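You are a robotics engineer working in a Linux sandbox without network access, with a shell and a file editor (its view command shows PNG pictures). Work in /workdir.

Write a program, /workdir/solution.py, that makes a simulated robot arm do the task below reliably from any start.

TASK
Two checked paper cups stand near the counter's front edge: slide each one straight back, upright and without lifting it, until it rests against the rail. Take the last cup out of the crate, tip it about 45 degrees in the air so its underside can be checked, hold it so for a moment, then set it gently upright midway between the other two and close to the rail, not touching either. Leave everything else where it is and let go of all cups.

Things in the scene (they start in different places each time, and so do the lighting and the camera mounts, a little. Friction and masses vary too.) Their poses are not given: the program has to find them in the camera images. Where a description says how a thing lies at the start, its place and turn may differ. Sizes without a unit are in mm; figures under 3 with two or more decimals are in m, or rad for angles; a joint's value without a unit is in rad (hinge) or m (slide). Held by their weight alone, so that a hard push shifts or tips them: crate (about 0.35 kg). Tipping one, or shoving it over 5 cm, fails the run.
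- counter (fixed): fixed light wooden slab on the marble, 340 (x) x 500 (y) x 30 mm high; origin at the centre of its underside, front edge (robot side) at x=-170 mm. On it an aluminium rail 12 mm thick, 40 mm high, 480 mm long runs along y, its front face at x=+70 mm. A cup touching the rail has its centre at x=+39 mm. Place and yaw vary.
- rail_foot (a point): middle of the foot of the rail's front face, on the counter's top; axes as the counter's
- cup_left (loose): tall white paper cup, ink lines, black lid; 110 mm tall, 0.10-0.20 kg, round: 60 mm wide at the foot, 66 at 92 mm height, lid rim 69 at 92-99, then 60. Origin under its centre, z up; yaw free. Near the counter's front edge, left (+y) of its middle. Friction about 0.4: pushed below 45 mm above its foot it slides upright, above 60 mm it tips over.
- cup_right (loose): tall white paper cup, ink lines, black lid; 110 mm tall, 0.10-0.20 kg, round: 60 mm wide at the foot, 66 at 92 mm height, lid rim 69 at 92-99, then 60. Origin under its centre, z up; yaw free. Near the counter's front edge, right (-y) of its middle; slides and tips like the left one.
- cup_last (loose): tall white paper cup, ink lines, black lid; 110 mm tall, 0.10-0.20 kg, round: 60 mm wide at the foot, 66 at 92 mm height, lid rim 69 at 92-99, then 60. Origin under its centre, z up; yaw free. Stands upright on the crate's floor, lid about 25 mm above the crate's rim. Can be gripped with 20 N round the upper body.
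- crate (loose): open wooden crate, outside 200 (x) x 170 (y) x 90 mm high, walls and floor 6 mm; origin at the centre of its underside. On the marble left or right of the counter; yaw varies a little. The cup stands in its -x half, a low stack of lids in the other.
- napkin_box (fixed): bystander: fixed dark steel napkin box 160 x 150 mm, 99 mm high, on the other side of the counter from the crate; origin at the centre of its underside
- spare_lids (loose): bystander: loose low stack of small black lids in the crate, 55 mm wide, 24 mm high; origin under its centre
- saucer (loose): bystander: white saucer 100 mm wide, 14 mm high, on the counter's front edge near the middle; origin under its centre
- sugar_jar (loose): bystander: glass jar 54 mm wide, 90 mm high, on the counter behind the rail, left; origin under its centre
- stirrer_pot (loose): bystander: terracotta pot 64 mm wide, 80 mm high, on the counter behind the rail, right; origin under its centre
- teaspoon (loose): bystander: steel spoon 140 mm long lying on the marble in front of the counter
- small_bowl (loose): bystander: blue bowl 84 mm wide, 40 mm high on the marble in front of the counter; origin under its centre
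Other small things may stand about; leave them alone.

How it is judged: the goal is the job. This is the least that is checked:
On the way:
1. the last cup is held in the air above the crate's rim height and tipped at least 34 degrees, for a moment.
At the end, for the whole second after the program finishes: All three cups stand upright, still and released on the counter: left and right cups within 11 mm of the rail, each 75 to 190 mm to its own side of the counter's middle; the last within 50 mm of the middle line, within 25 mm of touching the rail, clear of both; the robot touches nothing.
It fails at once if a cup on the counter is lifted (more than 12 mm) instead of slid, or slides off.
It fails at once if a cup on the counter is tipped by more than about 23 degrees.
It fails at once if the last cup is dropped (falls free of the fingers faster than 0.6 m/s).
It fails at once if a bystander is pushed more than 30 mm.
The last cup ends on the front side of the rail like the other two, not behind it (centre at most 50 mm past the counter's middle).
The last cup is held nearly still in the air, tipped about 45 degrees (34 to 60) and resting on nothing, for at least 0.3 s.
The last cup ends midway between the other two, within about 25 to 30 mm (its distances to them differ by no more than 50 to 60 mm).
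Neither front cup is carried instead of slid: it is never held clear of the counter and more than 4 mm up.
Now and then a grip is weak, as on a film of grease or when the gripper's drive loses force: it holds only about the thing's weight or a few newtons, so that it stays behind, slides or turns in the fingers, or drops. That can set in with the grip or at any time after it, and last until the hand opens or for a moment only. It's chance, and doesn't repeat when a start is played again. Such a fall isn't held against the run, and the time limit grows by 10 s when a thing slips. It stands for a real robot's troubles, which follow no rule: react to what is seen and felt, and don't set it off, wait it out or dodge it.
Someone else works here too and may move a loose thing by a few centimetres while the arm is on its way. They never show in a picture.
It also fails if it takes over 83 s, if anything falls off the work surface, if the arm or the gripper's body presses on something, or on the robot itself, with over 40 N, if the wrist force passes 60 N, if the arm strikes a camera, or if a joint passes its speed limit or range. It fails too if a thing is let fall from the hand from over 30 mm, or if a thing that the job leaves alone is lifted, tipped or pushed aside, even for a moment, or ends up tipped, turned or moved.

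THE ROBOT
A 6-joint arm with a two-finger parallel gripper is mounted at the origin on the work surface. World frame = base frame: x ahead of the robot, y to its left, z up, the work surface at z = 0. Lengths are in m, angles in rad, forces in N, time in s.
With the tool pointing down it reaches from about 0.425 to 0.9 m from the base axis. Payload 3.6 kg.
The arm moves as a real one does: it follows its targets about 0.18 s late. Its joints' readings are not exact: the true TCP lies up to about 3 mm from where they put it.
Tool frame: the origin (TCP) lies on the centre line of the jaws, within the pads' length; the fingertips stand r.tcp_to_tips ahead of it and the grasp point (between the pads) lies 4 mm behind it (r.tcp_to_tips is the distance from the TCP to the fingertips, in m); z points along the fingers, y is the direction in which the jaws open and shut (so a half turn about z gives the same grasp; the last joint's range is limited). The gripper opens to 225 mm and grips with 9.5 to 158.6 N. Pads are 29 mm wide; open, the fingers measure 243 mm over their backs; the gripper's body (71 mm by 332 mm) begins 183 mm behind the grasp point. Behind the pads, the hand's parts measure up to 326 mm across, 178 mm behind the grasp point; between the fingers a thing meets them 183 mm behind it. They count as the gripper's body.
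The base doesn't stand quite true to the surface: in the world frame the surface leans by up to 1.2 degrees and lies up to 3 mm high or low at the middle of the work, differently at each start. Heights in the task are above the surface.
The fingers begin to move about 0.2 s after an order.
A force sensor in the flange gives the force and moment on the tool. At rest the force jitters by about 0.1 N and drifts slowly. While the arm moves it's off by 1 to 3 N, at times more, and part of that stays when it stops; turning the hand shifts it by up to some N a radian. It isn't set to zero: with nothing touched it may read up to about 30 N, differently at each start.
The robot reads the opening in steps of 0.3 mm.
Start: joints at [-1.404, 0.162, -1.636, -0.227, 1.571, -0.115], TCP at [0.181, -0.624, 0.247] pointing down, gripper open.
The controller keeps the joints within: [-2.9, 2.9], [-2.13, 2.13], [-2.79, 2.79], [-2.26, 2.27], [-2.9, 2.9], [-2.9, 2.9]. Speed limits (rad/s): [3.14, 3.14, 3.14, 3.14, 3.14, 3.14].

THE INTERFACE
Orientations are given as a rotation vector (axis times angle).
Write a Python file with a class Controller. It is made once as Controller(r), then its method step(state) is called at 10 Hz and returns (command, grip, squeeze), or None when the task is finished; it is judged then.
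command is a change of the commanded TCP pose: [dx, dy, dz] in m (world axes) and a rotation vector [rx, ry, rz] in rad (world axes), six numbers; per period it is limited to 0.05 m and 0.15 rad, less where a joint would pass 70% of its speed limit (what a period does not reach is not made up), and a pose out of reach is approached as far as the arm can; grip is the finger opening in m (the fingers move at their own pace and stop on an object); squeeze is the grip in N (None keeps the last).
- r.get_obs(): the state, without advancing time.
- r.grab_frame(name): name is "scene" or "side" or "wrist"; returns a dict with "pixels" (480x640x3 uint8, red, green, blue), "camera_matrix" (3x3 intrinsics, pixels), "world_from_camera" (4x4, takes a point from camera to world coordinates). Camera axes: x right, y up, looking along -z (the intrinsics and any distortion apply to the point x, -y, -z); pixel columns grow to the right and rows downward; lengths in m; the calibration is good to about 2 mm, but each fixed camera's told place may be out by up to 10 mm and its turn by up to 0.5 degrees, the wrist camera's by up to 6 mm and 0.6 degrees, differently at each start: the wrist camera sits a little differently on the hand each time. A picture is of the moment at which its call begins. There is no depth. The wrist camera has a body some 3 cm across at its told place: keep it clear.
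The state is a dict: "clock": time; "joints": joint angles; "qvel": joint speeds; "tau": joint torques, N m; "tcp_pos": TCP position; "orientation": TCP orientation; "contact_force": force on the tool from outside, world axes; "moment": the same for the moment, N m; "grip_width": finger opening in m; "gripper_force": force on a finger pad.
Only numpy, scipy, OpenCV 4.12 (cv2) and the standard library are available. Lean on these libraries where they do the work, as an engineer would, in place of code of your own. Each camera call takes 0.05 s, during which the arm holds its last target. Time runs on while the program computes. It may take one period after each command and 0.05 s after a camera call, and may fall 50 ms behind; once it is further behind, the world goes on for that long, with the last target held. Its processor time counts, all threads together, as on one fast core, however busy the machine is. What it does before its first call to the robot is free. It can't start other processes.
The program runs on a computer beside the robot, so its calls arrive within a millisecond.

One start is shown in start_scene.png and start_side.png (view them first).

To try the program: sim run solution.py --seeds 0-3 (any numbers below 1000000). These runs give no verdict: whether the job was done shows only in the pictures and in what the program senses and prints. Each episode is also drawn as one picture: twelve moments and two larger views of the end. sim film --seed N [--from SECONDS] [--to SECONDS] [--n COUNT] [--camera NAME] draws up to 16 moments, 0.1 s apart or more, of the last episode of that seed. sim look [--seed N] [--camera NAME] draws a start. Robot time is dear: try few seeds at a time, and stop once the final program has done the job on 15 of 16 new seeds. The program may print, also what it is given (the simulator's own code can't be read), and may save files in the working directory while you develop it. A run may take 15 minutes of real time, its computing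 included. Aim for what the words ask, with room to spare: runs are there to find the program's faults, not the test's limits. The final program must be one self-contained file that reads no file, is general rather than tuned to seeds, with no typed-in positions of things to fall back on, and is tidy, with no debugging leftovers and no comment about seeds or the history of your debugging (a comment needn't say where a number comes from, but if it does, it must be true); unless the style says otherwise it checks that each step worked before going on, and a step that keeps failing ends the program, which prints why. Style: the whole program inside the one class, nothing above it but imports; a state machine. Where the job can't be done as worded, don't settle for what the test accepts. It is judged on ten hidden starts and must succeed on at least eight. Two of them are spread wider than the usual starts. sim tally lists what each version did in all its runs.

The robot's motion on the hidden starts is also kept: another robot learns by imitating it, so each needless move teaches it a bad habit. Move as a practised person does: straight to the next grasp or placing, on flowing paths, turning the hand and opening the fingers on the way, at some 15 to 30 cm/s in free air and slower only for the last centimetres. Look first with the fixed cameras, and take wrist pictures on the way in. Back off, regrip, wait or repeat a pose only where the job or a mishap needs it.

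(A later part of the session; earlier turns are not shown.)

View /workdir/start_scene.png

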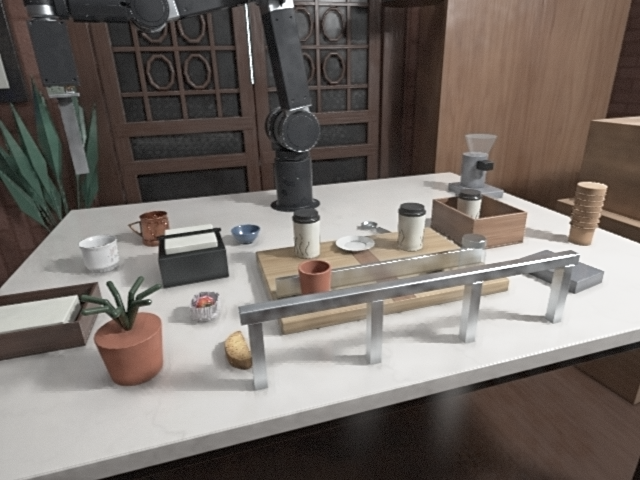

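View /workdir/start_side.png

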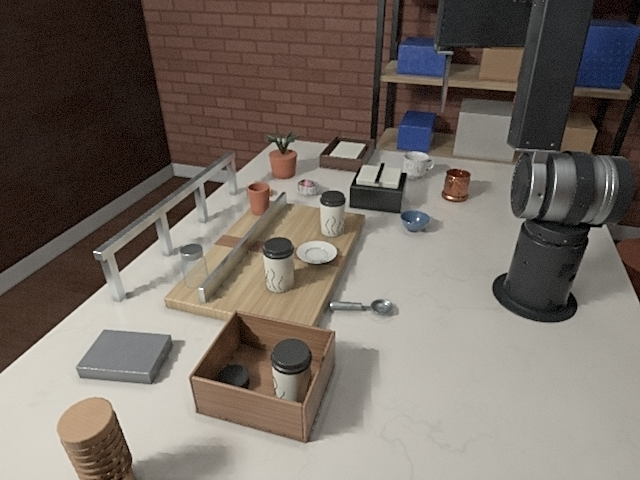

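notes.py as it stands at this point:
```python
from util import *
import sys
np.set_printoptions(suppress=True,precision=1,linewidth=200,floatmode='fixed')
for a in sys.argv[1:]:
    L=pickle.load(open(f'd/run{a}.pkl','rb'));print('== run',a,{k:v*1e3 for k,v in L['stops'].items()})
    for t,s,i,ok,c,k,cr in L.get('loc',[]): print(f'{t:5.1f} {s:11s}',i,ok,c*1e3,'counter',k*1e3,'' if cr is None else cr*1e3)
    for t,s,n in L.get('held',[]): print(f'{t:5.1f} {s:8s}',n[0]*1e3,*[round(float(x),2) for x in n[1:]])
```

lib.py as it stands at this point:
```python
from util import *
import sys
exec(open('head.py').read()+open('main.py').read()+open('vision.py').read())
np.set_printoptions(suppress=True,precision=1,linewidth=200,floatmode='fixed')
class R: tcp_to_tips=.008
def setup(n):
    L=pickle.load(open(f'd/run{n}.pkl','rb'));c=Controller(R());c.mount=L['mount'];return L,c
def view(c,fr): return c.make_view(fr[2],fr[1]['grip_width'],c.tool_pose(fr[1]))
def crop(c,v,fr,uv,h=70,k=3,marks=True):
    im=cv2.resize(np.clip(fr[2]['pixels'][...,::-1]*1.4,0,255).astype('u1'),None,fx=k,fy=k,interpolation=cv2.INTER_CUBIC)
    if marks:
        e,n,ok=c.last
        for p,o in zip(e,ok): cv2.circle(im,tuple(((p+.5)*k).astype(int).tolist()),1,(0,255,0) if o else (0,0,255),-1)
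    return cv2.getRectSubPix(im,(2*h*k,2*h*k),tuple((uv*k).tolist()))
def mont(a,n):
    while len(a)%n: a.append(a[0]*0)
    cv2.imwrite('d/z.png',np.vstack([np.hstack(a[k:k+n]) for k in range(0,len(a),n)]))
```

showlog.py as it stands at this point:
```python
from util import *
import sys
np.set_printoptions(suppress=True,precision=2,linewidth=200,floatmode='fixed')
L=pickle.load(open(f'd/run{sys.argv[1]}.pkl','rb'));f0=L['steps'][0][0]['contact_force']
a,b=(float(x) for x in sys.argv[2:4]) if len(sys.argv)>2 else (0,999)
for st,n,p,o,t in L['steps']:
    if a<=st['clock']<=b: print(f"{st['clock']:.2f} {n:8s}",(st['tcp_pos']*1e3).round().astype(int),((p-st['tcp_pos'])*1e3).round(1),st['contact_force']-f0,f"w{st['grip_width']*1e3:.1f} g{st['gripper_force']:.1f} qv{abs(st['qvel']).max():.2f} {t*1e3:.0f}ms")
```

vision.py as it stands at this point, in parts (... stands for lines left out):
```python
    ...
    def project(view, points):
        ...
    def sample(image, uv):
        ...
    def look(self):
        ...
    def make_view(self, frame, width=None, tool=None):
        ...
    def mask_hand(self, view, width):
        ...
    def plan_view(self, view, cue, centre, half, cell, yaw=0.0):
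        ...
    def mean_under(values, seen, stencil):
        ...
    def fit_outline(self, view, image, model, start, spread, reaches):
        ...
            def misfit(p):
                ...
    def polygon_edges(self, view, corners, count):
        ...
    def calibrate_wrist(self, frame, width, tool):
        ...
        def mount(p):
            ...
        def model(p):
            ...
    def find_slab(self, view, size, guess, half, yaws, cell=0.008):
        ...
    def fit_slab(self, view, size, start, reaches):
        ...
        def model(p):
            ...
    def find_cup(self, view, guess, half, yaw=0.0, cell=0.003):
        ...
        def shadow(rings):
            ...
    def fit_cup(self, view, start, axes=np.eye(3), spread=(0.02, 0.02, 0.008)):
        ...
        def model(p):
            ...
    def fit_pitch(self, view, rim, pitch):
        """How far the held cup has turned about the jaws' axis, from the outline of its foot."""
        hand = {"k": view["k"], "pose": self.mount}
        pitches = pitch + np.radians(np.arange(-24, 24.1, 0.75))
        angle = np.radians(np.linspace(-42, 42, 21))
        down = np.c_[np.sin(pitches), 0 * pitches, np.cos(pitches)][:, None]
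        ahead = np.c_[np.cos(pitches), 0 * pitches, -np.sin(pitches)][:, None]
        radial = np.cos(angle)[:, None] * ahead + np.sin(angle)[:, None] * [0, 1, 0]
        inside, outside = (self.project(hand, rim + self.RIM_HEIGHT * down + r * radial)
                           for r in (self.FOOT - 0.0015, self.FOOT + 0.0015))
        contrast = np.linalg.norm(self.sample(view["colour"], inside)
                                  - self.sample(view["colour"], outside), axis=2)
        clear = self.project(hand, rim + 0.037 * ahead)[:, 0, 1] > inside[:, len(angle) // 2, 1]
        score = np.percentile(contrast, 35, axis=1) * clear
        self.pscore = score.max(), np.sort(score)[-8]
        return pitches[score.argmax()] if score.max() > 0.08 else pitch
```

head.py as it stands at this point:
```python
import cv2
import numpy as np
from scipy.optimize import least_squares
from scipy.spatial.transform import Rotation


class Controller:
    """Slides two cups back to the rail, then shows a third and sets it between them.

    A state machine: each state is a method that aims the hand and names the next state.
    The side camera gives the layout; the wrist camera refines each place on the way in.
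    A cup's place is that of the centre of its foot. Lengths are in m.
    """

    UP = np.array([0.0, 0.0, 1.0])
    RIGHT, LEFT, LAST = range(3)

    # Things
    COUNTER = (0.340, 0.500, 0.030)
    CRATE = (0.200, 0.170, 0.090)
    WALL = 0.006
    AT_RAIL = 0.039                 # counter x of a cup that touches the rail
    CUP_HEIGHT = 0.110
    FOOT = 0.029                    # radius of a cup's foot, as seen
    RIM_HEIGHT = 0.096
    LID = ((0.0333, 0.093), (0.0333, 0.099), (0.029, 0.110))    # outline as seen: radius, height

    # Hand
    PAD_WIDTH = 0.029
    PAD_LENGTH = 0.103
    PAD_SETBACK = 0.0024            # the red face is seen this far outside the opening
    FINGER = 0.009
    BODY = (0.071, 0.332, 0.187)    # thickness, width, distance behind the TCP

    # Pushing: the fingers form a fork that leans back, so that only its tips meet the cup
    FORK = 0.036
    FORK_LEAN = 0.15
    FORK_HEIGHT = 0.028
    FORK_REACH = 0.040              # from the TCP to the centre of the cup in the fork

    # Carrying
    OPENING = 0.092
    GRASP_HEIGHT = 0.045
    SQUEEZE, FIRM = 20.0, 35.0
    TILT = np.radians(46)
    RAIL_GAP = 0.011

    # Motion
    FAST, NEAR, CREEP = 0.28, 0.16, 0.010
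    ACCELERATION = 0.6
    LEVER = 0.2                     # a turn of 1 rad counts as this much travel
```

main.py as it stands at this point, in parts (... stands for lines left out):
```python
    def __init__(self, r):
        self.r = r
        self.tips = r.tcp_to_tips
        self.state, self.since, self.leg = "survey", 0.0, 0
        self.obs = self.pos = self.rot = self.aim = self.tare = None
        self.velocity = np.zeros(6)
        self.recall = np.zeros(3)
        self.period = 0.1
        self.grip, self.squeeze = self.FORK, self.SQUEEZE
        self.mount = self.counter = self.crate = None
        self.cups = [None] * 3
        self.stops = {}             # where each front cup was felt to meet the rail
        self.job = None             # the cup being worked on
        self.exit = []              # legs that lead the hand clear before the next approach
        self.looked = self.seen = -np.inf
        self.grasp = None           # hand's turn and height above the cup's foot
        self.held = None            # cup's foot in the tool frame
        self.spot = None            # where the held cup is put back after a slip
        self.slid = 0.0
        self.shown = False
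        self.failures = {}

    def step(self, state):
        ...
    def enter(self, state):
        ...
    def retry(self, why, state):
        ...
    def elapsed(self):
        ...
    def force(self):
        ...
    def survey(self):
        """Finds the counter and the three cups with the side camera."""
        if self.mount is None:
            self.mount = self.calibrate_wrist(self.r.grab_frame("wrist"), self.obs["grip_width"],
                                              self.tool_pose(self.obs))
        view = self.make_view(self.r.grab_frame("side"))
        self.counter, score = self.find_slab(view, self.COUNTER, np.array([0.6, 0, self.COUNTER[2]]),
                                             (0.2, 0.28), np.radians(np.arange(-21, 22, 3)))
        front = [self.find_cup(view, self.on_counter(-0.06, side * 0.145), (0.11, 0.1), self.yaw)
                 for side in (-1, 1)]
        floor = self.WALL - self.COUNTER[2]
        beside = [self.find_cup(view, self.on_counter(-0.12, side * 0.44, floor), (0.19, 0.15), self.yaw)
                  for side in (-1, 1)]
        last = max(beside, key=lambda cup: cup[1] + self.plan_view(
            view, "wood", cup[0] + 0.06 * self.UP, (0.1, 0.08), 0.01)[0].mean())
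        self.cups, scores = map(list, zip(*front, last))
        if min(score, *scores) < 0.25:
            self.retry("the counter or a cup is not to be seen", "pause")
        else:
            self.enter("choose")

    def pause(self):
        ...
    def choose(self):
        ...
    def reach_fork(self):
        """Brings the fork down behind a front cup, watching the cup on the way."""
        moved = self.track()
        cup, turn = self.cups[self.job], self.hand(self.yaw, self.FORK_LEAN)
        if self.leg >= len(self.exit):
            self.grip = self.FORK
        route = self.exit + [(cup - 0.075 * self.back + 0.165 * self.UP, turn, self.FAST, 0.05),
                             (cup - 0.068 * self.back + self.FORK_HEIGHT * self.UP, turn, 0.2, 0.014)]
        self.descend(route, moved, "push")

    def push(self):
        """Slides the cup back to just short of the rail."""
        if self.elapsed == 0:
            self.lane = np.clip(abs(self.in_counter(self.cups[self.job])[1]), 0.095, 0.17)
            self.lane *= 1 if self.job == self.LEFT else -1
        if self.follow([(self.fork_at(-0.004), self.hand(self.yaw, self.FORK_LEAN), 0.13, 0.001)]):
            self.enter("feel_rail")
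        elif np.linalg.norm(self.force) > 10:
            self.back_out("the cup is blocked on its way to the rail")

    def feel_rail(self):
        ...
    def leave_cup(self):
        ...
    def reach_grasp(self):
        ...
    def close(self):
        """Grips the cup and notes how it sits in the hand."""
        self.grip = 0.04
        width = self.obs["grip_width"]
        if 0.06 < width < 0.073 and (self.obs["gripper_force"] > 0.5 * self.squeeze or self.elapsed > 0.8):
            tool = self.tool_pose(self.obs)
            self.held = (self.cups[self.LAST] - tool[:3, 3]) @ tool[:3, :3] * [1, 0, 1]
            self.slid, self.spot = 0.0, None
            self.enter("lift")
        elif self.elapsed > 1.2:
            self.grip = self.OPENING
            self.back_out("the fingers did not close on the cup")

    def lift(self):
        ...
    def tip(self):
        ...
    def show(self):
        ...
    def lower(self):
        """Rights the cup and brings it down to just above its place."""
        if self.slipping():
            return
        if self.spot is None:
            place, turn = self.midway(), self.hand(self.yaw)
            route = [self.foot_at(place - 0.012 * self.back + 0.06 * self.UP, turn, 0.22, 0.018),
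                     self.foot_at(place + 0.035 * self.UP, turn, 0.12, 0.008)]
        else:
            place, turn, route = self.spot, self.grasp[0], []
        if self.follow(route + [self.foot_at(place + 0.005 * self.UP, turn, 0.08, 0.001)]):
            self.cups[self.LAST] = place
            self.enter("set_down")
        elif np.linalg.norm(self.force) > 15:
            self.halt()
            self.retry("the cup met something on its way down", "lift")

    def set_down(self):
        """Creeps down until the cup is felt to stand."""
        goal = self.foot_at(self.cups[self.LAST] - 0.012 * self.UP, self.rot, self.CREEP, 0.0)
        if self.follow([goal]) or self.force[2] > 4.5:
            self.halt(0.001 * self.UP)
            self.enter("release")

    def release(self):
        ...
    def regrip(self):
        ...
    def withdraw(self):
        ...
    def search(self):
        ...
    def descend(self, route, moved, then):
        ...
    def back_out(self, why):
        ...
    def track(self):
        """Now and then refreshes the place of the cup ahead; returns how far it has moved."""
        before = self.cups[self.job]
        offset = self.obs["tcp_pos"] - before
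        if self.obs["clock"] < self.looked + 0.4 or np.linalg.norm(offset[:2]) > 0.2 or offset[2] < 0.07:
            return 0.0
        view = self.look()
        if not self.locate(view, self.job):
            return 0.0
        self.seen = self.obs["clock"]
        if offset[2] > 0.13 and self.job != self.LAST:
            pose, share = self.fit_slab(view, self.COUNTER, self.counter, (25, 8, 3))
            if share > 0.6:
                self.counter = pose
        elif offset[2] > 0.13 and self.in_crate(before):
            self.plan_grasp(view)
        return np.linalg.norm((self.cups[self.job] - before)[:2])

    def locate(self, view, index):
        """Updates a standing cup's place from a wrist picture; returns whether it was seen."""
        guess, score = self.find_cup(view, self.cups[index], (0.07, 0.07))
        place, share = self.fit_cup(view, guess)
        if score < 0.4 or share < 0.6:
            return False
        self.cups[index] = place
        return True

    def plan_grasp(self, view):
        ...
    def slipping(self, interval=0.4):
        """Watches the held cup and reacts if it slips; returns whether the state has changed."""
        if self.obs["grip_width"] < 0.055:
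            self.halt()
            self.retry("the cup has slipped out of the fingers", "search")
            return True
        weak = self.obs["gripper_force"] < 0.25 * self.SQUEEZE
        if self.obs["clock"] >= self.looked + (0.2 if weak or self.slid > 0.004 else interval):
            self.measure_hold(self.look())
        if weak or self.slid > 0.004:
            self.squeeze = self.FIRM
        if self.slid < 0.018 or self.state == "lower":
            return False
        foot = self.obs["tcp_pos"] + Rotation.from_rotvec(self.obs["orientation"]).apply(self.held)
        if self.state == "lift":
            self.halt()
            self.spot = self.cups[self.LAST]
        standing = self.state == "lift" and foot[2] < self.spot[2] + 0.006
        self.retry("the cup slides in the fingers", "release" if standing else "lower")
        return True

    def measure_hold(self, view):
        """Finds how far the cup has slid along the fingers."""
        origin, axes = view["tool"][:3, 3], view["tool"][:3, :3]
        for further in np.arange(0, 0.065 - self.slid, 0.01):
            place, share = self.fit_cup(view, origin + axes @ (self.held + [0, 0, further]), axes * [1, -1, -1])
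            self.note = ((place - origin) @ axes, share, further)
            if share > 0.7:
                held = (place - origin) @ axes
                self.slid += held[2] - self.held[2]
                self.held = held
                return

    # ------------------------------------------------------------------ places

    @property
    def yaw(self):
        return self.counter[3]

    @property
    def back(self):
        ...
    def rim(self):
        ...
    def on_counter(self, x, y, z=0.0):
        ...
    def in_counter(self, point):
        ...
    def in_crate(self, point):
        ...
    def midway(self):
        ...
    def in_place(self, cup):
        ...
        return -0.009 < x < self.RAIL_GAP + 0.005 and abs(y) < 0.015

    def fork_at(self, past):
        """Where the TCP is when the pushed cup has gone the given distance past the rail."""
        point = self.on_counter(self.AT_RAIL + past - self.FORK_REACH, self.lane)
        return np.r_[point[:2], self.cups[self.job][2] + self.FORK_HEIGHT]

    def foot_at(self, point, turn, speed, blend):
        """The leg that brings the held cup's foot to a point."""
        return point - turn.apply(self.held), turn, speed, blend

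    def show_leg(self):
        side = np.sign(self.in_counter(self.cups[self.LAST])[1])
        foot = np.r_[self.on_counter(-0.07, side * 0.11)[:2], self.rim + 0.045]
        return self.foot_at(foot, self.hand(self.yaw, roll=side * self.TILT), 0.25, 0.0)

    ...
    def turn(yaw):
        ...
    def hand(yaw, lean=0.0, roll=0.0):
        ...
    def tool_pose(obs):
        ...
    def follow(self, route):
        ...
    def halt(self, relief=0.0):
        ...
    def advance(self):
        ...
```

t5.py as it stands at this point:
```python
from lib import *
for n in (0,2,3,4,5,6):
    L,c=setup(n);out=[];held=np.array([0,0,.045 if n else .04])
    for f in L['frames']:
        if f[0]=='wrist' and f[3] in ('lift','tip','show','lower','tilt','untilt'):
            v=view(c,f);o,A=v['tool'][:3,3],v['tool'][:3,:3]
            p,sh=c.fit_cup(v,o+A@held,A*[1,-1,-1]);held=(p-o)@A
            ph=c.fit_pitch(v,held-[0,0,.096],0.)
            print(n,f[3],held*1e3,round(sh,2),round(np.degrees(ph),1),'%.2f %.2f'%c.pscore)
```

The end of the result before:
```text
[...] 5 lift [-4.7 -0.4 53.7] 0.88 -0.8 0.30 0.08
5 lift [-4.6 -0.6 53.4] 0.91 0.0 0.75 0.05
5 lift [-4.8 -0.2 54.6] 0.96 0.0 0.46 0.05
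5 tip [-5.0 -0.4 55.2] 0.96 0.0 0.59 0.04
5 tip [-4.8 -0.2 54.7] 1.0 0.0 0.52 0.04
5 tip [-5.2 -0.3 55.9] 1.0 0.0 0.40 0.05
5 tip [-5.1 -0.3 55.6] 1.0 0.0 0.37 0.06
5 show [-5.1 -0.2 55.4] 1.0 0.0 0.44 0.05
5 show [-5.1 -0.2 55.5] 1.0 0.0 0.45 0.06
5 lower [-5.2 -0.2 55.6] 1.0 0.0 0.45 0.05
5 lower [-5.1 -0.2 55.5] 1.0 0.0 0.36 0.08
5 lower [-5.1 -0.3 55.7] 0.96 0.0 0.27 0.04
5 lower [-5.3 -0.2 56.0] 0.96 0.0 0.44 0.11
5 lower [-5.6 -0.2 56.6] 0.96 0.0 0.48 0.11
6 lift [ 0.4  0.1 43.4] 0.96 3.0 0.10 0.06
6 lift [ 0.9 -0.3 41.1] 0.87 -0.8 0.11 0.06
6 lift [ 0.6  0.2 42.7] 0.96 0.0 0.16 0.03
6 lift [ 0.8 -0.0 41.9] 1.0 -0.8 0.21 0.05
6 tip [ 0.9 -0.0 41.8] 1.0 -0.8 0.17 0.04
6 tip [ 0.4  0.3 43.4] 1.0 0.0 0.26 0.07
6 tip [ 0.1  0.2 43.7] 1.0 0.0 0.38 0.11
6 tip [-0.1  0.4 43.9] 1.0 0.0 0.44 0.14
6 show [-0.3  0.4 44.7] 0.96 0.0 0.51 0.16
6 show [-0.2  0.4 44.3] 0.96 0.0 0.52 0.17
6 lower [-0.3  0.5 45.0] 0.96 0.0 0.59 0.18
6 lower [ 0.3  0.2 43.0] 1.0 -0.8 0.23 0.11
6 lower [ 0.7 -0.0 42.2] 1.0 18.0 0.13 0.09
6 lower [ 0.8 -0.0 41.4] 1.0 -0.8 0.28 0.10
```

```bash
cd /workdir; python3 - <<'E'
def rep(a,b):
    global m
    assert a in m,a
    m=m.replace(a,b)
m=open('vision.py').read()
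rep('''        self.pscore = score.max(), np.sort(score)[-8]
        return pitches[score.argmax()] if score.max() > 0.08 else pitch
''','''        # The foot is the first good edge beyond the lid; later ones belong to the background.
        peaks = (score == maximum_filter1d(score, 7)) & (score > max(0.1, 0.55 * score.max()))
        return pitches[peaks.argmax()] if peaks.any() else pitch
''')
open('vision.py','w').write(m)
m=open('head.py').read()
rep("from scipy.optimize","from scipy.ndimage import maximum_filter1d\nfrom scipy.optimize")
rep("20.0, 35.0","20.0, 28.0")
rep("    FORK_LEAN = 0.15\n","    FORK_LEAN = ((0.34, 0.45), (0.02, 0.15))    # by distance from the base: the elbow's range limits it\n")
rep("RAIL_GAP = 0.011","RAIL_GAP = 0.012")
open('head.py','w').write(m)
m=open('main.py').read()
rep('''        cup, turn = self.cups[self.job], self.hand(self.yaw, self.FORK_LEAN)
''','''        cup = self.cups[self.job]
        behind = cup - 0.068 * self.back + self.FORK_HEIGHT * self.UP
        self.fork = turn = self.hand(self.yaw, np.interp(np.linalg.norm(behind[:2]), *self.FORK_LEAN))
''')
rep("(cup - 0.068 * self.back + self.FORK_HEIGHT * self.UP, turn, 0.2, 0.014)","(behind, turn, 0.2, 0.014)")
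rep("self.hand(self.yaw, self.FORK_LEAN), 0.13","self.fork, 0.14")
rep('''            pose, share = self.fit_slab(view, self.COUNTER, self.counter, (25, 8, 3))
            if share > 0.6:
                self.counter = pose
''','''            self.refine_counter(view)
''')
rep('''    def locate(self''','''    def refine_counter(self, view):
        rough = self.counter
        if not self.counter_seen:
            level = np.r_[rough[:2], self.cups[self.job][2]]
            rough, _ = self.find_slab(view, self.COUNTER, level, (0.05, 0.06),
                                      self.yaw + np.radians([-4, -2, 0, 2, 4]))
        pose, share = self.fit_slab(view, self.COUNTER, rough, (12, 6, 3))
        self.cshare = share
        if share > 0.55:
            self.counter, self.counter_seen = pose, True

    def locate(self''')
rep("        self.cups = [None] * 3\n","        self.counter_seen = False   # by the wrist camera\n        self.cups = [None] * 3\n")
rep("np.array([0.6, 0, self.COUNTER[2]])","np.array([0.6, 0, self.COUNTER[2] / 2])")
rep("        front = [self.find_cup(","        self.counter[2] = self.COUNTER[2]\n        front = [self.find_cup(")
# in-hand pose
rep("        self.held = None            # cup's foot in the tool frame\n","        self.held = None            # centre of the held cup's rim in the tool frame\n        self.pitches = []           # how far it has turned about the jaws' axis, as last seen\n")
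rep('''            self.held = (self.cups[self.LAST] - tool[:3, 3]) @ tool[:3, :3] * [1, 0, 1]
            self.slid, self.spot = 0.0, None
''','''            rim = self.cups[self.LAST] + self.RIM_HEIGHT * self.UP
            self.held, self.pitches = (rim - tool[:3, 3]) @ tool[:3, :3] * [1, 0, 1], [0.0] * 3
            self.slid, self.spot = 0.0, None
''')
rep(".apply(self.held)\n        if self.state == \"lift\"",".apply(self.held_foot())\n        if self.state == \"lift\"")
rep("self.slid > 0.004","self.slid > 0.007")
a=m.index('        """Finds how far the cup has slid');b=m.index('    # ------------------------------------------------------------------ places')
m=m[:a]+'''        """Finds how far the cup has slid along the fingers and turned between them."""
        origin, axes = view["tool"][:3, 3], view["tool"][:3, :3]
        cup_axes = axes @ self.hand(0.0, -self.pitch).as_matrix()
        for further in np.arange(0, 0.065 - self.slid, 0.01):
            foot, share = self.fit_cup(view, origin + axes @ (self.held_foot() + [0, 0, further]), cup_axes)
            if share > 0.7:
                held = (foot + self.RIM_HEIGHT * cup_axes[:, 2] - origin) @ axes
                self.slid += held[2] - self.held[2]
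                self.held = held
                self.pitches = self.pitches[1:] + [self.fit_pitch(view, held, self.pitch)]
                self.note = (self.held_foot(), share, further, np.degrees(self.pitches[-1]))
                return
        self.note = (self.held_foot(), -1)

'''+m[b:]
rep('''    def foot_at(self, point, turn, speed, blend):
        """The leg that brings the held cup's foot to a point."""
        return point - turn.apply(self.held), turn, speed, blend
''','''    @property
    def pitch(self):
        return np.median(self.pitches)

    def held_foot(self):
        return self.held + self.RIM_HEIGHT * np.array([np.sin(self.pitch), 0, np.cos(self.pitch)])

    def foot_at(self, point, turn, speed, blend):
        """The leg that brings the held cup's foot to a point, making up for any turn in the fingers."""
        if abs(self.pitch) > 0.05:
            turn = turn * Rotation.from_rotvec([0, -self.pitch, 0])
        return point - turn.apply(self.held_foot()), turn, speed, blend
''')
rep('''[self.foot_at(place - 0.012 * self.back + 0.06 * self.UP, turn, 0.22, 0.018),
                     self.foot_at(place + 0.035 * self.UP, turn, 0.12, 0.008)]''','''[self.foot_at(place - 0.03 * self.back + 0.055 * self.UP, turn, 0.22, 0.018),
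                     self.foot_at(place + 0.022 * self.UP, turn, 0.1, 0.007)]''')
rep("place + 0.005 * self.UP, turn, 0.08","place + 0.004 * self.UP, turn, 0.06")
rep('''        goal = self.foot_at(self.cups[self.LAST] - 0.012 * self.UP, self.rot, self.CREEP, 0.0)
        if self.follow([goal]) or''','''        goal = self.cups[self.LAST] - 0.012 * self.UP - self.rot.apply(self.held_foot())
        if self.follow([(goal, self.rot, self.CREEP, 0.0)]) or''')
open('main.py','w').write(m)
E
sed -i "s/'%.2f %.2f'%c.pscore//" t5.py; python3 t5.py | awk '{v=$NF; if (v>2.5||v<-2.5) print}'
cat head.py main.py vision.py wrap.txt > dev.py; sim run dev.py --seeds 1-6 | grep -v drawn; python3 notes.py 7 8 9 10 11 12 | grep -v '^ *[0-9.]* \(tip\|show\)'
```

```text
0 tilt [ 7.7 -0.3 40.2] 1.0 7.5
3 lift [ 0.8 -0.5 47.9] 0.92 -3.0
3 lift [ 0.9 -1.0 47.1] 0.96 -3.0
3 lift [ 0.9 -0.5 48.3] 0.92 -3.7
3 lift [ 0.4 -0.3 50.4] 0.96 -3.7
3 tip [ 0.2 -0.2 51.6] 1.0 -3.7
3 tip [ 0.1 -0.4 51.9] 1.0 -3.7
3 tip [ 0.2  0.1 51.1] 0.96 -3.7
3 tip [-0.8  0.1 53.6] 1.0 -3.0
3 lower [-0.4 -0.1 52.9] 1.0 -3.7
3 lower [-0.6  0.0 53.3] 1.0 -3.7
3 lower [-0.2 -0.1 52.6] 1.0 -3.7
3 lower [-0.4 -0.2 52.7] 1.0 -3.0
4 lift [ 0.2 -0.8 47.8] 0.92 -3.0
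4 lift [ 0.2 -0.8 48.2] 0.92 -3.0
4 lower [-0.6 -0.4 50.6] 1.0 16.5
6 lift [ 0.4  0.1 43.4] 0.96 3.0
seed 1: ran (23.77 s, 0.12 s of it while the program computed)
  peaks (forces smoothed over 0.04 s; joint_speed as a share of its limit): {'wrist_N': 19.73, 'joint_speed': 0.33}
  printed:
    22.4 s: all three cups stand at the rail
    log 7
seed 2: ran (22.9 s, 0.05 s of it while the program computed)
  peaks (forces smoothed over 0.04 s; joint_speed as a share of its limit): {'wrist_N': 9.7, 'joint_speed': 0.34}
  printed:
    21.6 s: all three cups stand at the rail
    log 10
seed 3: ran (23.43 s, 0.08 s of it while the program computed)
  peaks (forces smoothed over 0.04 s; joint_speed as a share of its limit): {'wrist_N': 16.51, 'joint_speed': 0.31}
  printed:
    22.1 s: all three cups stand at the rail
    log 8
seed 4: ran (24.36 s, 0.06 s of it while the program computed)
  peaks (forces smoothed over 0.04 s; joint_speed as a share of its limit): {'wrist_N': 16.17, 'joint_speed': 0.3}
  printed:
    23.0 s: all three cups stand at the rail
    log 9
seed 5: ran (22.8 s, 0.05 s of it while the program computed)
  peaks (forces smoothed over 0.04 s; joint_speed as a share of its limit): {'wrist_N': 18.32, 'joint_speed': 0.31}
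  printed:
    21.4 s: all three cups stand at the rail
    log 11
seed 6: ran (23.17 s, 0.07 s of it while the program computed)
  peaks (forces smoothed over 0.04 s; joint_speed as a share of its limit): {'wrist_N': 13.28, 'joint_speed': 0.35}
  printed:
    21.8 s: all three cups stand at the rail
    log 12
6 run
== run 7 {0: array([ 611.9, -212.0,   30.6]), 1: array([601.2,  50.1,  32.4])}
  2.0 reach_fork  0 True [ 519.5 -216.1   28.4] counter [563.0 -58.0  30.0  52.4] 
  2.4 reach_fork  0 True [ 520.0 -216.4   29.9] counter [562.1 -70.9  25.2  52.1] 
  2.9 reach_fork  0 True [ 520.4 -216.3   30.3] counter [562.0 -70.1  23.4  52.7] 
  5.6 leave_cup   0 True [ 611.1 -212.0   28.5] counter [562.0 -70.1  23.4  52.7] 
  6.5 reach_fork  1 True [468.6  41.4  31.4] counter [562.0 -70.1  23.4  52.7] 
  6.9 reach_fork  1 True [468.8  42.8  32.4] counter [562.0 -70.1  23.4  52.7] 
  7.4 reach_fork  1 True [468.8  43.7  32.3] counter [563.4 -70.7  21.3  51.1] 
 10.6 leave_cup   1 True [599.9  50.5  29.0] counter [564.9 -70.7  22.3  50.7] 
 12.3 reach_grasp 2 True [ 355.7 -434.5    9.9] counter [564.9 -70.7  22.3  50.7] 
 12.7 reach_grasp 2 True [ 354.9 -435.1   12.4] counter [564.9 -70.7  22.3  50.7] [ 390.0 -434.9   94.0  -29.4]
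 13.2 reach_grasp 2 True [ 353.7 -436.2    9.7] counter [564.9 -70.7  22.3  50.7] [ 389.0 -439.7   88.4  -36.1]
 13.6 reach_grasp 2 True [ 353.7 -436.4    9.5] counter [564.9 -70.7  22.3  50.7] [ 388.7 -440.1   86.1  -34.6]
 22.4 withdraw    0 True [ 612.7 -211.2   28.3] counter [564.9 -70.7  22.3  50.7] [ 388.7 -440.1   86.1  -34.6]
 22.4 withdraw    1 True [599.4  48.7  29.1] counter [564.9 -70.7  22.3  50.7] [ 388.7 -440.1   86.1  -34.6]
 22.4 withdraw    2 True [595.6 -81.4  31.3] counter [564.9 -70.7  22.3  50.7] [ 388.7 -440.1   86.1  -34.6]
 14.6 lift     [ 0.2 -0.1 46.1] 1.0 0.0 -1.5
 14.8 lift     [-2.2 -0.1 45.8] 1.0 0.0 -1.5
 15.1 lift     [-2.5  0.1 46.5] 0.96 0.0 -0.75
 18.2 lower    [-1.3 -0.1 47.2] 1.0 0.0 -0.75
 18.7 lower    [-1.2 -0.1 46.9] 1.0 0.0 -0.75
 19.1 lower    [-1.2 -0.0 46.7] 1.0 0.0 -0.75
 19.6 lower    [-1.2 -0.0 46.6] 1.0 0.0 -0.75
 20.0 lower    [-1.1 -0.1 46.2] 1.0 0.0 -0.75
== run 8 {0: array([662.1, -38.2,  28.9]), 1: array([666.2, 218.4,  30.4])}
  2.5 reach_fork  0 True [553.9 -36.3  25.5] counter [632.0  80.0  30.0   0.0] 
  2.9 reach_fork  0 True [554.1 -37.3  28.1] counter [621.2  80.6  26.4  -5.3] 
  3.4 reach_fork  0 True [554.6 -37.4  28.6] counter [622.1  81.2  25.9  -5.1] 
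  6.1 leave_cup   0 True [658.8 -38.3  29.9] counter [622.1  81.2  25.9  -5.1] 
  6.9 reach_fork  1 True [546.2 218.4  28.3] counter [622.1  81.2  25.9  -5.1] 
  7.3 reach_fork  1 True [547.2 219.1  28.5] counter [622.1  81.2  25.9  -5.1] 
  7.8 reach_fork  1 True [547.5 219.4  30.5] counter [624.6  80.5  24.1  -7.4] 
  8.2 reach_fork  1 True [547.9 219.4  30.2] counter [625.5  80.4  24.2  -7.5] 
 10.8 leave_cup   1 True [662.7 218.0  31.9] counter [625.5  80.4  24.2  -7.5] 
 11.6 reach_grasp 2 False [446.0 484.0   6.0] counter [625.5  80.4  24.2  -7.5] 
 12.1 reach_grasp 2 True [442.8 479.3   9.0] counter [625.5  80.4  24.2  -7.5] 
 12.5 reach_grasp 2 True [442.9 480.3   8.0] counter [625.5  80.4  24.2  -7.5] [475.2 481.3  87.7 -16.6]
 13.0 reach_grasp 2 True [442.4 480.0   3.6] counter [625.5  80.4  24.2  -7.5] [476.2 480.0  87.3  -2.3]
 22.1 withdraw    0 True [659.8 -38.8  27.5] counter [625.5  80.4  24.2  -7.5] [476.8 482.3  83.0 -20.2]
 22.1 withdraw    1 True [661.2 217.8  29.7] counter [625.5  80.4  24.2  -7.5] [476.8 482.3  83.0 -20.2]
 22.1 withdraw    2 True [649.6  89.7  29.9] counter [625.5  80.4  24.2  -7.5] [476.8 482.3  83.0 -20.2]
 14.0 lift     [ 0.3 -0.1 45.9] 1.0 0.0 0.75
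 14.3 lift     [ 1.4 -0.2 46.3] 0.96 0.0 1.5
 14.5 lift     [ 1.5 -0.0 46.3] 1.0 0.0 0.75
 17.9 lower    [ 1.9 -0.1 47.8] 1.0 0.0 1.5
 18.4 lower    [ 1.2 -0.1 46.6] 1.0 0.0 0.75
 18.8 lower    [ 2.7 -0.2 46.0] 1.0 0.0 1.5
 19.3 lower    [ 2.7 -0.3 46.0] 1.0 0.0 1.5
 19.7 lower    [ 2.5 -0.2 46.3] 1.0 0.0 1.5
== run 9 {0: array([674.8, -66.1,  33.1]), 1: array([690.0, 225.5,  33.5])}
  2.5 reach_fork  0 True [579.2 -61.5  29.6] counter [636.6  86.2  30.0 -52.4] 
  2.9 reach_fork  0 True [580.1 -62.1  31.5] counter [637.3  77.9  20.8 -40.8] 
  3.4 reach_fork  0 True [580.5 -62.0  32.9] counter [637.7  77.5  21.6 -39.6] 
  6.2 leave_cup   0 True [673.8 -65.1  30.7] counter [637.7  77.5  21.6 -39.6] 
  7.2 reach_fork  1 False [581.4 237.3  30.0] counter [637.7  77.5  21.6 -39.6] 
  7.6 reach_fork  1 True [586.8 229.1  31.0] counter [637.7  77.5  21.6 -39.6] 
  8.1 reach_fork  1 True [587.2 229.8  33.1] counter [640.3  74.9  23.9 -35.3] 
 11.0 leave_cup   1 True [688.9 226.1  29.9] counter [641.9  76.2  22.1 -40.1] 
 12.8 reach_grasp 2 True [ 491.7 -301.0   10.9] counter [641.9  76.2  22.1 -40.1] 
 13.2 reach_grasp 2 True [ 490.3 -301.6   11.7] counter [641.9  76.2  22.1 -40.1] [ 504.1 -304.0   94.8  -50.6]
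 13.7 reach_grasp 2 True [ 489.3 -302.3   10.6] counter [641.9  76.2  22.1 -40.1] [ 502.5 -308.2   88.0  -50.8]
 14.1 reach_grasp 2 True [ 489.6 -302.2   11.7] counter [641.9  76.2  22.1 -40.1] [ 501.7 -306.8   92.5  -52.7]
 23.0 withdraw    0 True [675.8 -65.4  30.1] counter [641.9  76.2  22.1 -40.1] [ 501.7 -306.8   92.5  -52.7]
 23.0 withdraw    1 True [687.2 224.7  28.5] counter [641.9  76.2  22.1 -40.1] [ 501.7 -306.8   92.5  -52.7]
 23.0 withdraw    2 True [671.2  80.7  31.4] counter [641.9  76.2  22.1 -40.1] [ 501.7 -306.8   92.5  -52.7]
 15.1 lift     [ 0.5 -0.5 45.1] 1.0 0.0 -5.25
 15.3 lift     [-8.4 -0.4 45.3] 0.95 0.0 -5.25
 15.6 lift     [-8.9 -0.5 46.7] 0.9 0.0 -0.75
 19.0 lower    [-2.0 -0.3 49.5] 1.0 0.0 -0.75
 19.4 lower    [-1.7 -0.3 48.5] 1.0 0.0 -0.75
 19.9 lower    [-1.6 -0.3 48.2] 1.0 0.0 -0.75
 20.3 lower    [-1.4 -0.3 47.7] 1.0 0.0 -1.5
 20.8 lower    [-1.6 -0.3 47.9] 1.0 0.0 -0.0
== run 10 {0: array([658.5, -93.9,  28.2]), 1: array([656.2, 149.0,  32.4])}
  2.4 reach_fork  0 True [544.9 -94.6  24.3] counter [624.0  48.0  30.0   0.0] 
  2.8 reach_fork  0 True [545.1 -96.0  27.8] counter [613.8  36.9  24.6  21.9] 
  3.2 reach_fork  0 True [545.4 -96.0  27.8] counter [615.0  36.9  24.3  21.5] 
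  5.9 leave_cup   0 True [656.3 -93.8  28.3] counter [615.0  36.9  24.3  21.5] 
  6.7 reach_fork  1 True [554.3 146.8  29.5] counter [615.0  36.9  24.3  21.5] 
  7.1 reach_fork  1 True [555.1 147.2  30.9] counter [615.0  36.9  24.3  21.5] 
  7.5 reach_fork  1 True [555.7 147.2  32.0] counter [617.0  36.4  24.1  21.8] 
 10.3 leave_cup   1 True [653.9 148.8  32.0] counter [618.2  35.6  23.6  20.6] 
 11.2 reach_grasp 2 True [447.6 424.9  10.6] counter [618.2  35.6  23.6  20.6] 
 11.7 reach_grasp 2 True [446.8 425.6   9.6] counter [618.2  35.6  23.6  20.6] [478.3 414.0  94.7 -53.7]
 12.2 reach_grasp 2 True [448.1 425.5  10.3] counter [618.2  35.6  23.6  20.6] [477.0 419.7  83.7 -61.1]
 12.6 reach_grasp 2 True [448.3 425.2   8.5] counter [618.2  35.6  23.6  20.6] [477.3 418.3  85.4 -58.2]
 21.6 withdraw    0 True [658.1 -94.6  27.3] counter [618.2  35.6  23.6  20.6] [477.8 419.9  88.2 -60.4]
 21.6 withdraw    1 True [653.0 147.6  29.5] counter [618.2  35.6  23.6  20.6] [477.8 419.9  88.2 -60.4]
 21.6 withdraw    2 True [644.9  26.2  30.0] counter [618.2  35.6  23.6  20.6] [477.8 419.9  88.2 -60.4]
 13.7 lift     [ 1.0 -0.7 43.3] 1.0 0.0 -0.75
 13.9 lift     [-0.3 -0.7 43.6] 1.0 0.0 -0.75
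 14.2 lift     [-0.3 -0.5 43.8] 1.0 0.0 -2.25
 17.3 lower    [-0.2 -0.3 46.2] 1.0 0.0 0.0
 17.8 lower    [ 0.1 -0.4 45.6] 1.0 0.0 0.0
 18.2 lower    [ 0.8 -0.6 44.2] 1.0 0.0 0.0
 18.6 lower    [ 0.7 -0.5 44.4] 1.0 0.0 0.0
 19.1 lower    [ 0.4 -0.6 44.9] 1.0 0.0 0.75
== run 11 {0: array([ 677.2, -175.5,   26.1]), 1: array([684.3,  91.4,  31.3])}
  2.1 reach_fork  0 True [ 555.8 -172.6   24.2] counter [645.8 -42.5  30.0 -52.4] 
  2.6 reach_fork  0 True [ 555.9 -172.8   25.7] counter [636.2 -49.7  27.1 -19.2] 
  3.0 reach_fork  0 True [ 556.2 -172.6   26.0] counter [637.2 -48.6  25.2 -20.2] 
  6.0 leave_cup   0 True [ 675.1 -175.7   25.6] counter [637.2 -48.6  25.2 -20.2] 
  6.8 reach_fork  1 True [591.8  93.3  30.1] counter [637.2 -48.6  25.2 -20.2] 
  7.3 reach_fork  1 True [592.2  94.1  30.6] counter [637.2 -48.6  25.2 -20.2] 
  7.8 reach_fork  1 True [592.4  94.6  31.2] counter [639.0 -48.9  21.4 -18.8] 
 10.4 leave_cup   1 True [682.7  90.5  30.6] counter [640.8 -49.5  21.2 -26.8] 
 11.2 reach_grasp 2 False [428.0 328.5   6.0] counter [640.8 -49.5  21.2 -26.8] 
 11.7 reach_grasp 2 True [424.7 330.4   8.1] counter [640.8 -49.5  21.2 -26.8] 
 12.2 reach_grasp 2 True [425.6 331.0  13.5] counter [640.8 -49.5  21.2 -26.8] [464.3 317.2  92.1 -96.3]
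 12.6 reach_grasp 2 True [425.3 330.5  11.9] counter [640.8 -49.5  21.2 -26.8] [465.7 317.1  89.3 -85.6]
 21.4 withdraw    0 True [ 676.0 -176.0   23.7] counter [640.8 -49.5  21.2 -26.8] [465.7 317.1  89.3 -85.6]
 21.4 withdraw    1 True [682.1  89.5  29.5] counter [640.8 -49.5  21.2 -26.8] [465.7 317.1  89.3 -85.6]
 21.4 withdraw    2 True [669.4 -43.0  29.2] counter [640.8 -49.5  21.2 -26.8] [465.7 317.1  89.3 -85.6]
 13.6 lift     [-0.1 -0.6 47.4] 0.9 0.0 -0.75
 13.8 lift     [-0.2 -0.5 48.0] 0.9 0.0 0.0
 14.1 lift     [ 0.1 -0.4 46.4] 0.85 0.0 0.0
 17.2 lower    [-5.9 -0.2 49.3] 0.95 0.0 0.0
 17.6 lower    [-5.7 -0.1 49.1] 0.95 0.0 -3.75
 18.1 lower    [-0.6 -0.3 49.0] 0.95 0.0 0.0
 18.6 lower    [-0.2 -0.4 47.9] 0.9 0.0 0.0
 19.0 lower    [-0.2 -0.5 47.9] 0.9 0.0 0.75
== run 12 {0: array([627.4, -84.9,  32.1]), 1: array([618.4, 152.3,  33.3])}
  2.4 reach_fork  0 True [532.4 -88.7  30.0] counter [589.5  47.5  30.0  52.4] 
  2.8 reach_fork  0 True [532.6 -89.0  32.4] counter [579.0  34.2  29.5  52.5] 
  3.3 reach_fork  0 True [533.1 -89.1  31.7] counter [579.5  34.7  25.5  48.5] 
  5.9 leave_cup   0 True [626.6 -84.4  29.9] counter [579.5  34.7  25.5  48.5] 
  6.6 reach_fork  1 True [504.3 145.0  33.7] counter [579.5  34.7  25.5  48.5] 
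  7.0 reach_fork  1 True [504.5 146.5  33.2] counter [579.5  34.7  25.5  48.5] 
  7.5 reach_fork  1 True [504.6 147.1  33.9] counter [580.9  33.4  23.6  45.7] 
  7.9 reach_fork  1 True [504.9 147.1  33.2] counter [581.7  33.0  22.8  47.2] 
 10.7 leave_cup   1 True [617.6 152.7  31.1] counter [581.7  33.0  22.8  47.2] 
 11.6 reach_grasp 2 False [377.6 422.9   6.0] counter [581.7  33.0  22.8  47.2] 
 12.1 reach_grasp 2 True [377.8 423.2  12.3] counter [581.7  33.0  22.8  47.2] 
 12.5 reach_grasp 2 True [378.8 424.1  17.2] counter [581.7  33.0  22.8  47.2] [404.6 425.6  90.5 -12.7]
 13.0 reach_grasp 2 True [378.7 423.8  14.1] counter [581.7  33.0  22.8  47.2] [404.6 425.6  90.5 -12.7]
 21.8 withdraw    0 True [627.5 -83.7  28.8] counter [581.7  33.0  22.8  47.2] [404.6 425.6  90.5 -12.7]
 21.8 withdraw    1 True [616.7 152.3  30.3] counter [581.7  33.0  22.8  47.2] [404.6 425.6  90.5 -12.7]
 21.8 withdraw    2 True [612.7  33.9  31.7] counter [581.7  33.0  22.8  47.2] [404.6 425.6  90.5 -12.7]
 13.9 lift     [ 0.0 -0.3 47.8] 0.93 0.0 -1.5
 14.2 lift     [-2.5 -0.3 48.1] 0.97 0.0 -1.5
 14.4 lift     [-2.6 -0.3 47.9] 0.97 0.0 -0.75
 17.6 lower    [-2.4 -0.1 51.9] 1.0 0.0 -0.75
 18.0 lower    [-2.2  0.0 51.1] 1.0 0.0 -0.75
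 18.5 lower    [-1.9 -0.1 50.0] 1.0 0.0 -0.75
 18.9 lower    [-1.9 -0.1 49.9] 1.0 0.0 -0.75
 19.4 lower    [-1.7 -0.0 49.5] 1.0 0.0 -0.75
```

```bash
cd /workdir; cat > summ.py <<'E'
from lib import *
a=[]
for n in sys.argv[1:]:
    L,c=setup(n);S=L['steps'];F=np.array([s[0]['contact_force'] for s in S]);pk={}
    for i,s in enumerate(S[1:],1):
        base=np.median(F[max(0,i-12):i],0);pk[S[i-1][1]]=max(pk.get(S[i-1][1],0),np.linalg.norm(F[i]-base))
    g=[(s[0]['gripper_force'],s[0]['grip_width']) for s in S if s[1] in('lift','tip','show','lower','set_down')]
    dur=lambda nm:sum(s[1]==nm for s in S)
    print(n,{k:round(float(v)) for k,v in pk.items() if v>8},'gmin %.1f gmax %.1f wmin %.1f'%(min(x[0] for x in g),max(x[0] for x in g),1e3*min(x[1] for x in g)),'creep',dur('feel_rail'),dur('set_down'),'maxcpu %.0f'%(1e3*max(s[4] for s in S[1:])))
    f=L['frames'][-1];v=view(c,f);k=L['loc'][-1][5];cups=[l[4] for l in L['loc'][-3:]]
    v['bgr']=np.ascontiguousarray(f[2]['pixels'][...,::-1]);z=np.mean([p[2] for p in cups])
    c.counter=k;o=c.plan_view(v,'bgr',np.r_[c.on_counter(.04,0)[:2],z+.04],(.07,.24),.0008,k[3])[0].copy()
    for p in cups:
        q=c.in_counter(p);cv2.circle(o,(int(300+q[1]/.0008),int(88+(q[0]-.04)/.0008)),int(.031/.0008),(0,255,0))
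    a.append(np.ascontiguousarray(o[::-1,::-1]))
mont(a,3)
E
python3 summ.py 7 8 9 10 11 12; python3 showlog.py 7 19.8 21.5
```

View /workdir/d/z.png

```text
7 {'feel_rail': 15, 'leave_cup': 16, 'set_down': 10, 'release': 14} gmin 20.0 gmax 20.0 wmin 66.8 creep 22 8 maxcpu 106
8 {'feel_rail': 13, 'leave_cup': 14, 'release': 9} gmin 20.0 gmax 20.0 wmin 67.0 creep 15 8 maxcpu 115
9 {'feel_rail': 12, 'leave_cup': 13, 'set_down': 9, 'release': 12} gmin 19.9 gmax 20.0 wmin 67.0 creep 20 7 maxcpu 127
10 {'release': 11} gmin 20.0 gmax 20.0 wmin 67.0 creep 16 9 maxcpu 131
11 {'feel_rail': 14, 'leave_cup': 15, 'tip': 8, 'set_down': 10, 'release': 10} gmin 19.9 gmax 19.9 wmin 66.8 creep 17 9 maxcpu 127
12 {'feel_rail': 10, 'leave_cup': 12, 'set_down': 12, 'release': 14} gmin 20.0 gmax 20.0 wmin 66.8 creep 19 9 maxcpu 126
19.82 lower    [584 -83 109] [ 10.30   1.20 -14.90] [ 3.50  5.74 -1.11] w66.8 g20.0 qv0.24 0ms
19.93 lower    [589 -82 103] [  5.60   0.80 -15.20] [ 2.21  6.02 -1.75] w66.8 g20.0 qv0.17 1ms
20.02 lower    [593 -82  98] [  2.90   0.70 -18.00] [ 1.04  6.72 -2.31] w66.8 g20.0 qv0.16 29ms
20.18 set_down [598 -83  94] [ -2.60   1.50 -14.60] [2.02 6.75 1.60] w66.8 g20.0 qv0.16 0ms
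20.27 set_down [599 -83  88] [ -3.10   1.40 -10.10] [ 2.23  7.26 -1.45] w66.8 g20.0 qv0.13 0ms
20.38 set_down [597 -82  83] [-1.80  0.90 -6.10] [ 1.87  6.24 -1.72] w66.8 g20.0 qv0.08 0ms
20.48 set_down [597 -82  81] [-1.10  0.60 -4.60] [ 2.08  6.26 -1.64] w66.8 g20.0 qv0.05 0ms
20.57 set_down [596 -82  79] [-0.70  0.50 -3.90] [ 1.75  6.08 -1.04] w66.8 g20.0 qv0.04 0ms
20.68 set_down [596 -82  78] [-0.50  0.40 -3.60] [ 1.80  6.15 -0.70] w66.8 g20.0 qv0.03 0ms
20.77 set_down [596 -82  77] [-0.30  0.40 -3.50] [ 1.69  6.36 -0.78] w66.8 g20.0 qv0.03 0ms
20.88 set_down [596 -82  76] [-0.20  0.30 -3.30] [ 1.30  5.79 -1.26] w66.8 g20.0 qv0.03 0ms
20.98 release  [596 -82  75] [0.00 0.00 1.00] [-0.55  7.60  8.71] w66.8 g19.9 qv0.04 0ms
21.07 release  [597 -82  75] [-0.80  0.10  0.90] [-2.21  8.07 12.22] w66.8 g19.9 qv0.00 0ms
21.18 release  [597 -82  75] [-0.70  0.00  0.90] [-1.72  8.23 12.17] w66.8 g19.9 qv0.00 0ms
21.27 release  [597 -82  75] [-0.40 -0.00  1.20] [2.02 6.40 1.32] w75.1 g0.0 qv0.04 0ms
21.38 withdraw [595 -81  74] [ 1.20 -0.40  8.30] [1.51 5.84 0.28] w87.5 g0.0 qv0.03 0ms
21.48 withdraw [594 -81  73] [ 2.30 -0.70 21.10] [ 0.88  6.86 -0.42] w91.4 g0.0 qv0.07 0ms
```

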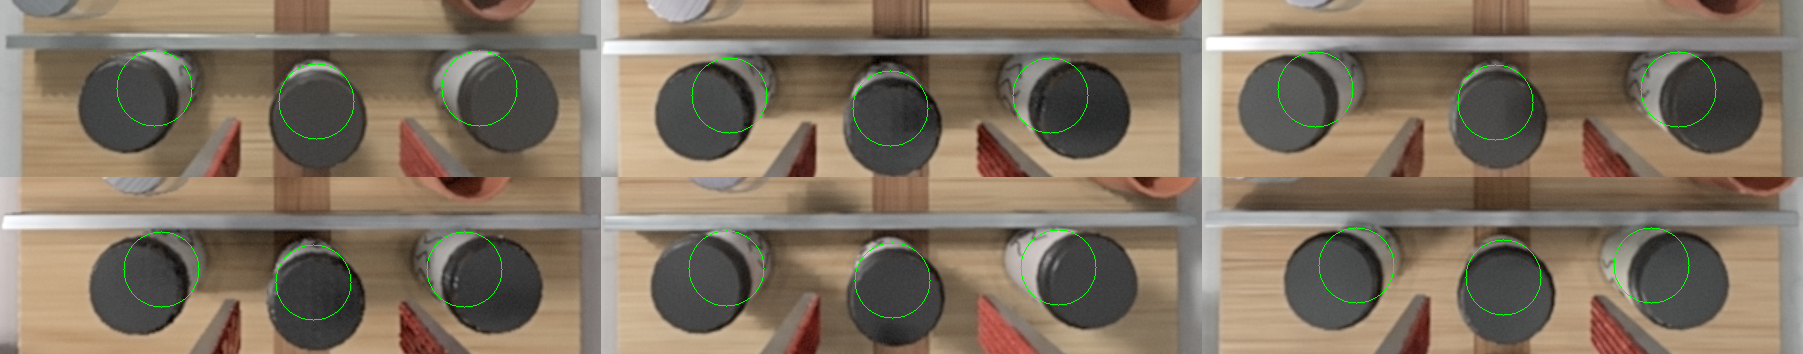

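```bash
cd /workdir; cat > ik.py <<'E'
import numpy as np
def ik(p,z):
    w=p-.38*z; r=np.sqrt(w[0]**2+w[1]**2-.075**2); q1=np.arctan2(w[1],w[0])-np.arctan2(.075,r)
    zr=z[0]*np.cos(q1)+z[1]*np.sin(q1); c=np.arctan2(-z[2],zr)
    dx,dz=r-.241*np.sin(c),w[2]-.241*np.cos(c)-.28; d=np.hypot(dx,dz)
    if not .159<d<.77: return None
    e=np.arccos((.429**2+.345**2-d*d)/(2*.429*.345)); q3=e-np.pi
    q2=np.arctan2(dx,dz)-np.arccos((.429**2+d*d-.345**2)/(2*.429*d))
    q4=c-q2+q3
    return (q2,q3,q4) if abs(q4)<2.24 and abs(q2)<2.1 else None
for lam in (45,):
  for x in (.42,.47,.52,.57,.62,.67):
    s=''
    for a in range(-180,181,10):
        A=np.radians(a);l=np.radians(lam);z=-np.array([np.cos(A)*np.sin(l),np.sin(A)*np.sin(l),np.cos(l)])
        s+='#' if ik(np.array([x,0,.065]),z) else '.'
    print(lam,x,s)
E
python3 ik.py
```

```text
45 0.42 ......########################.......
45 0.47 ......#########################......
45 0.52 .....##########################......
45 0.57 ....############################.....
45 0.62 ....############################.....
45 0.67 ....############.....###########.....
```

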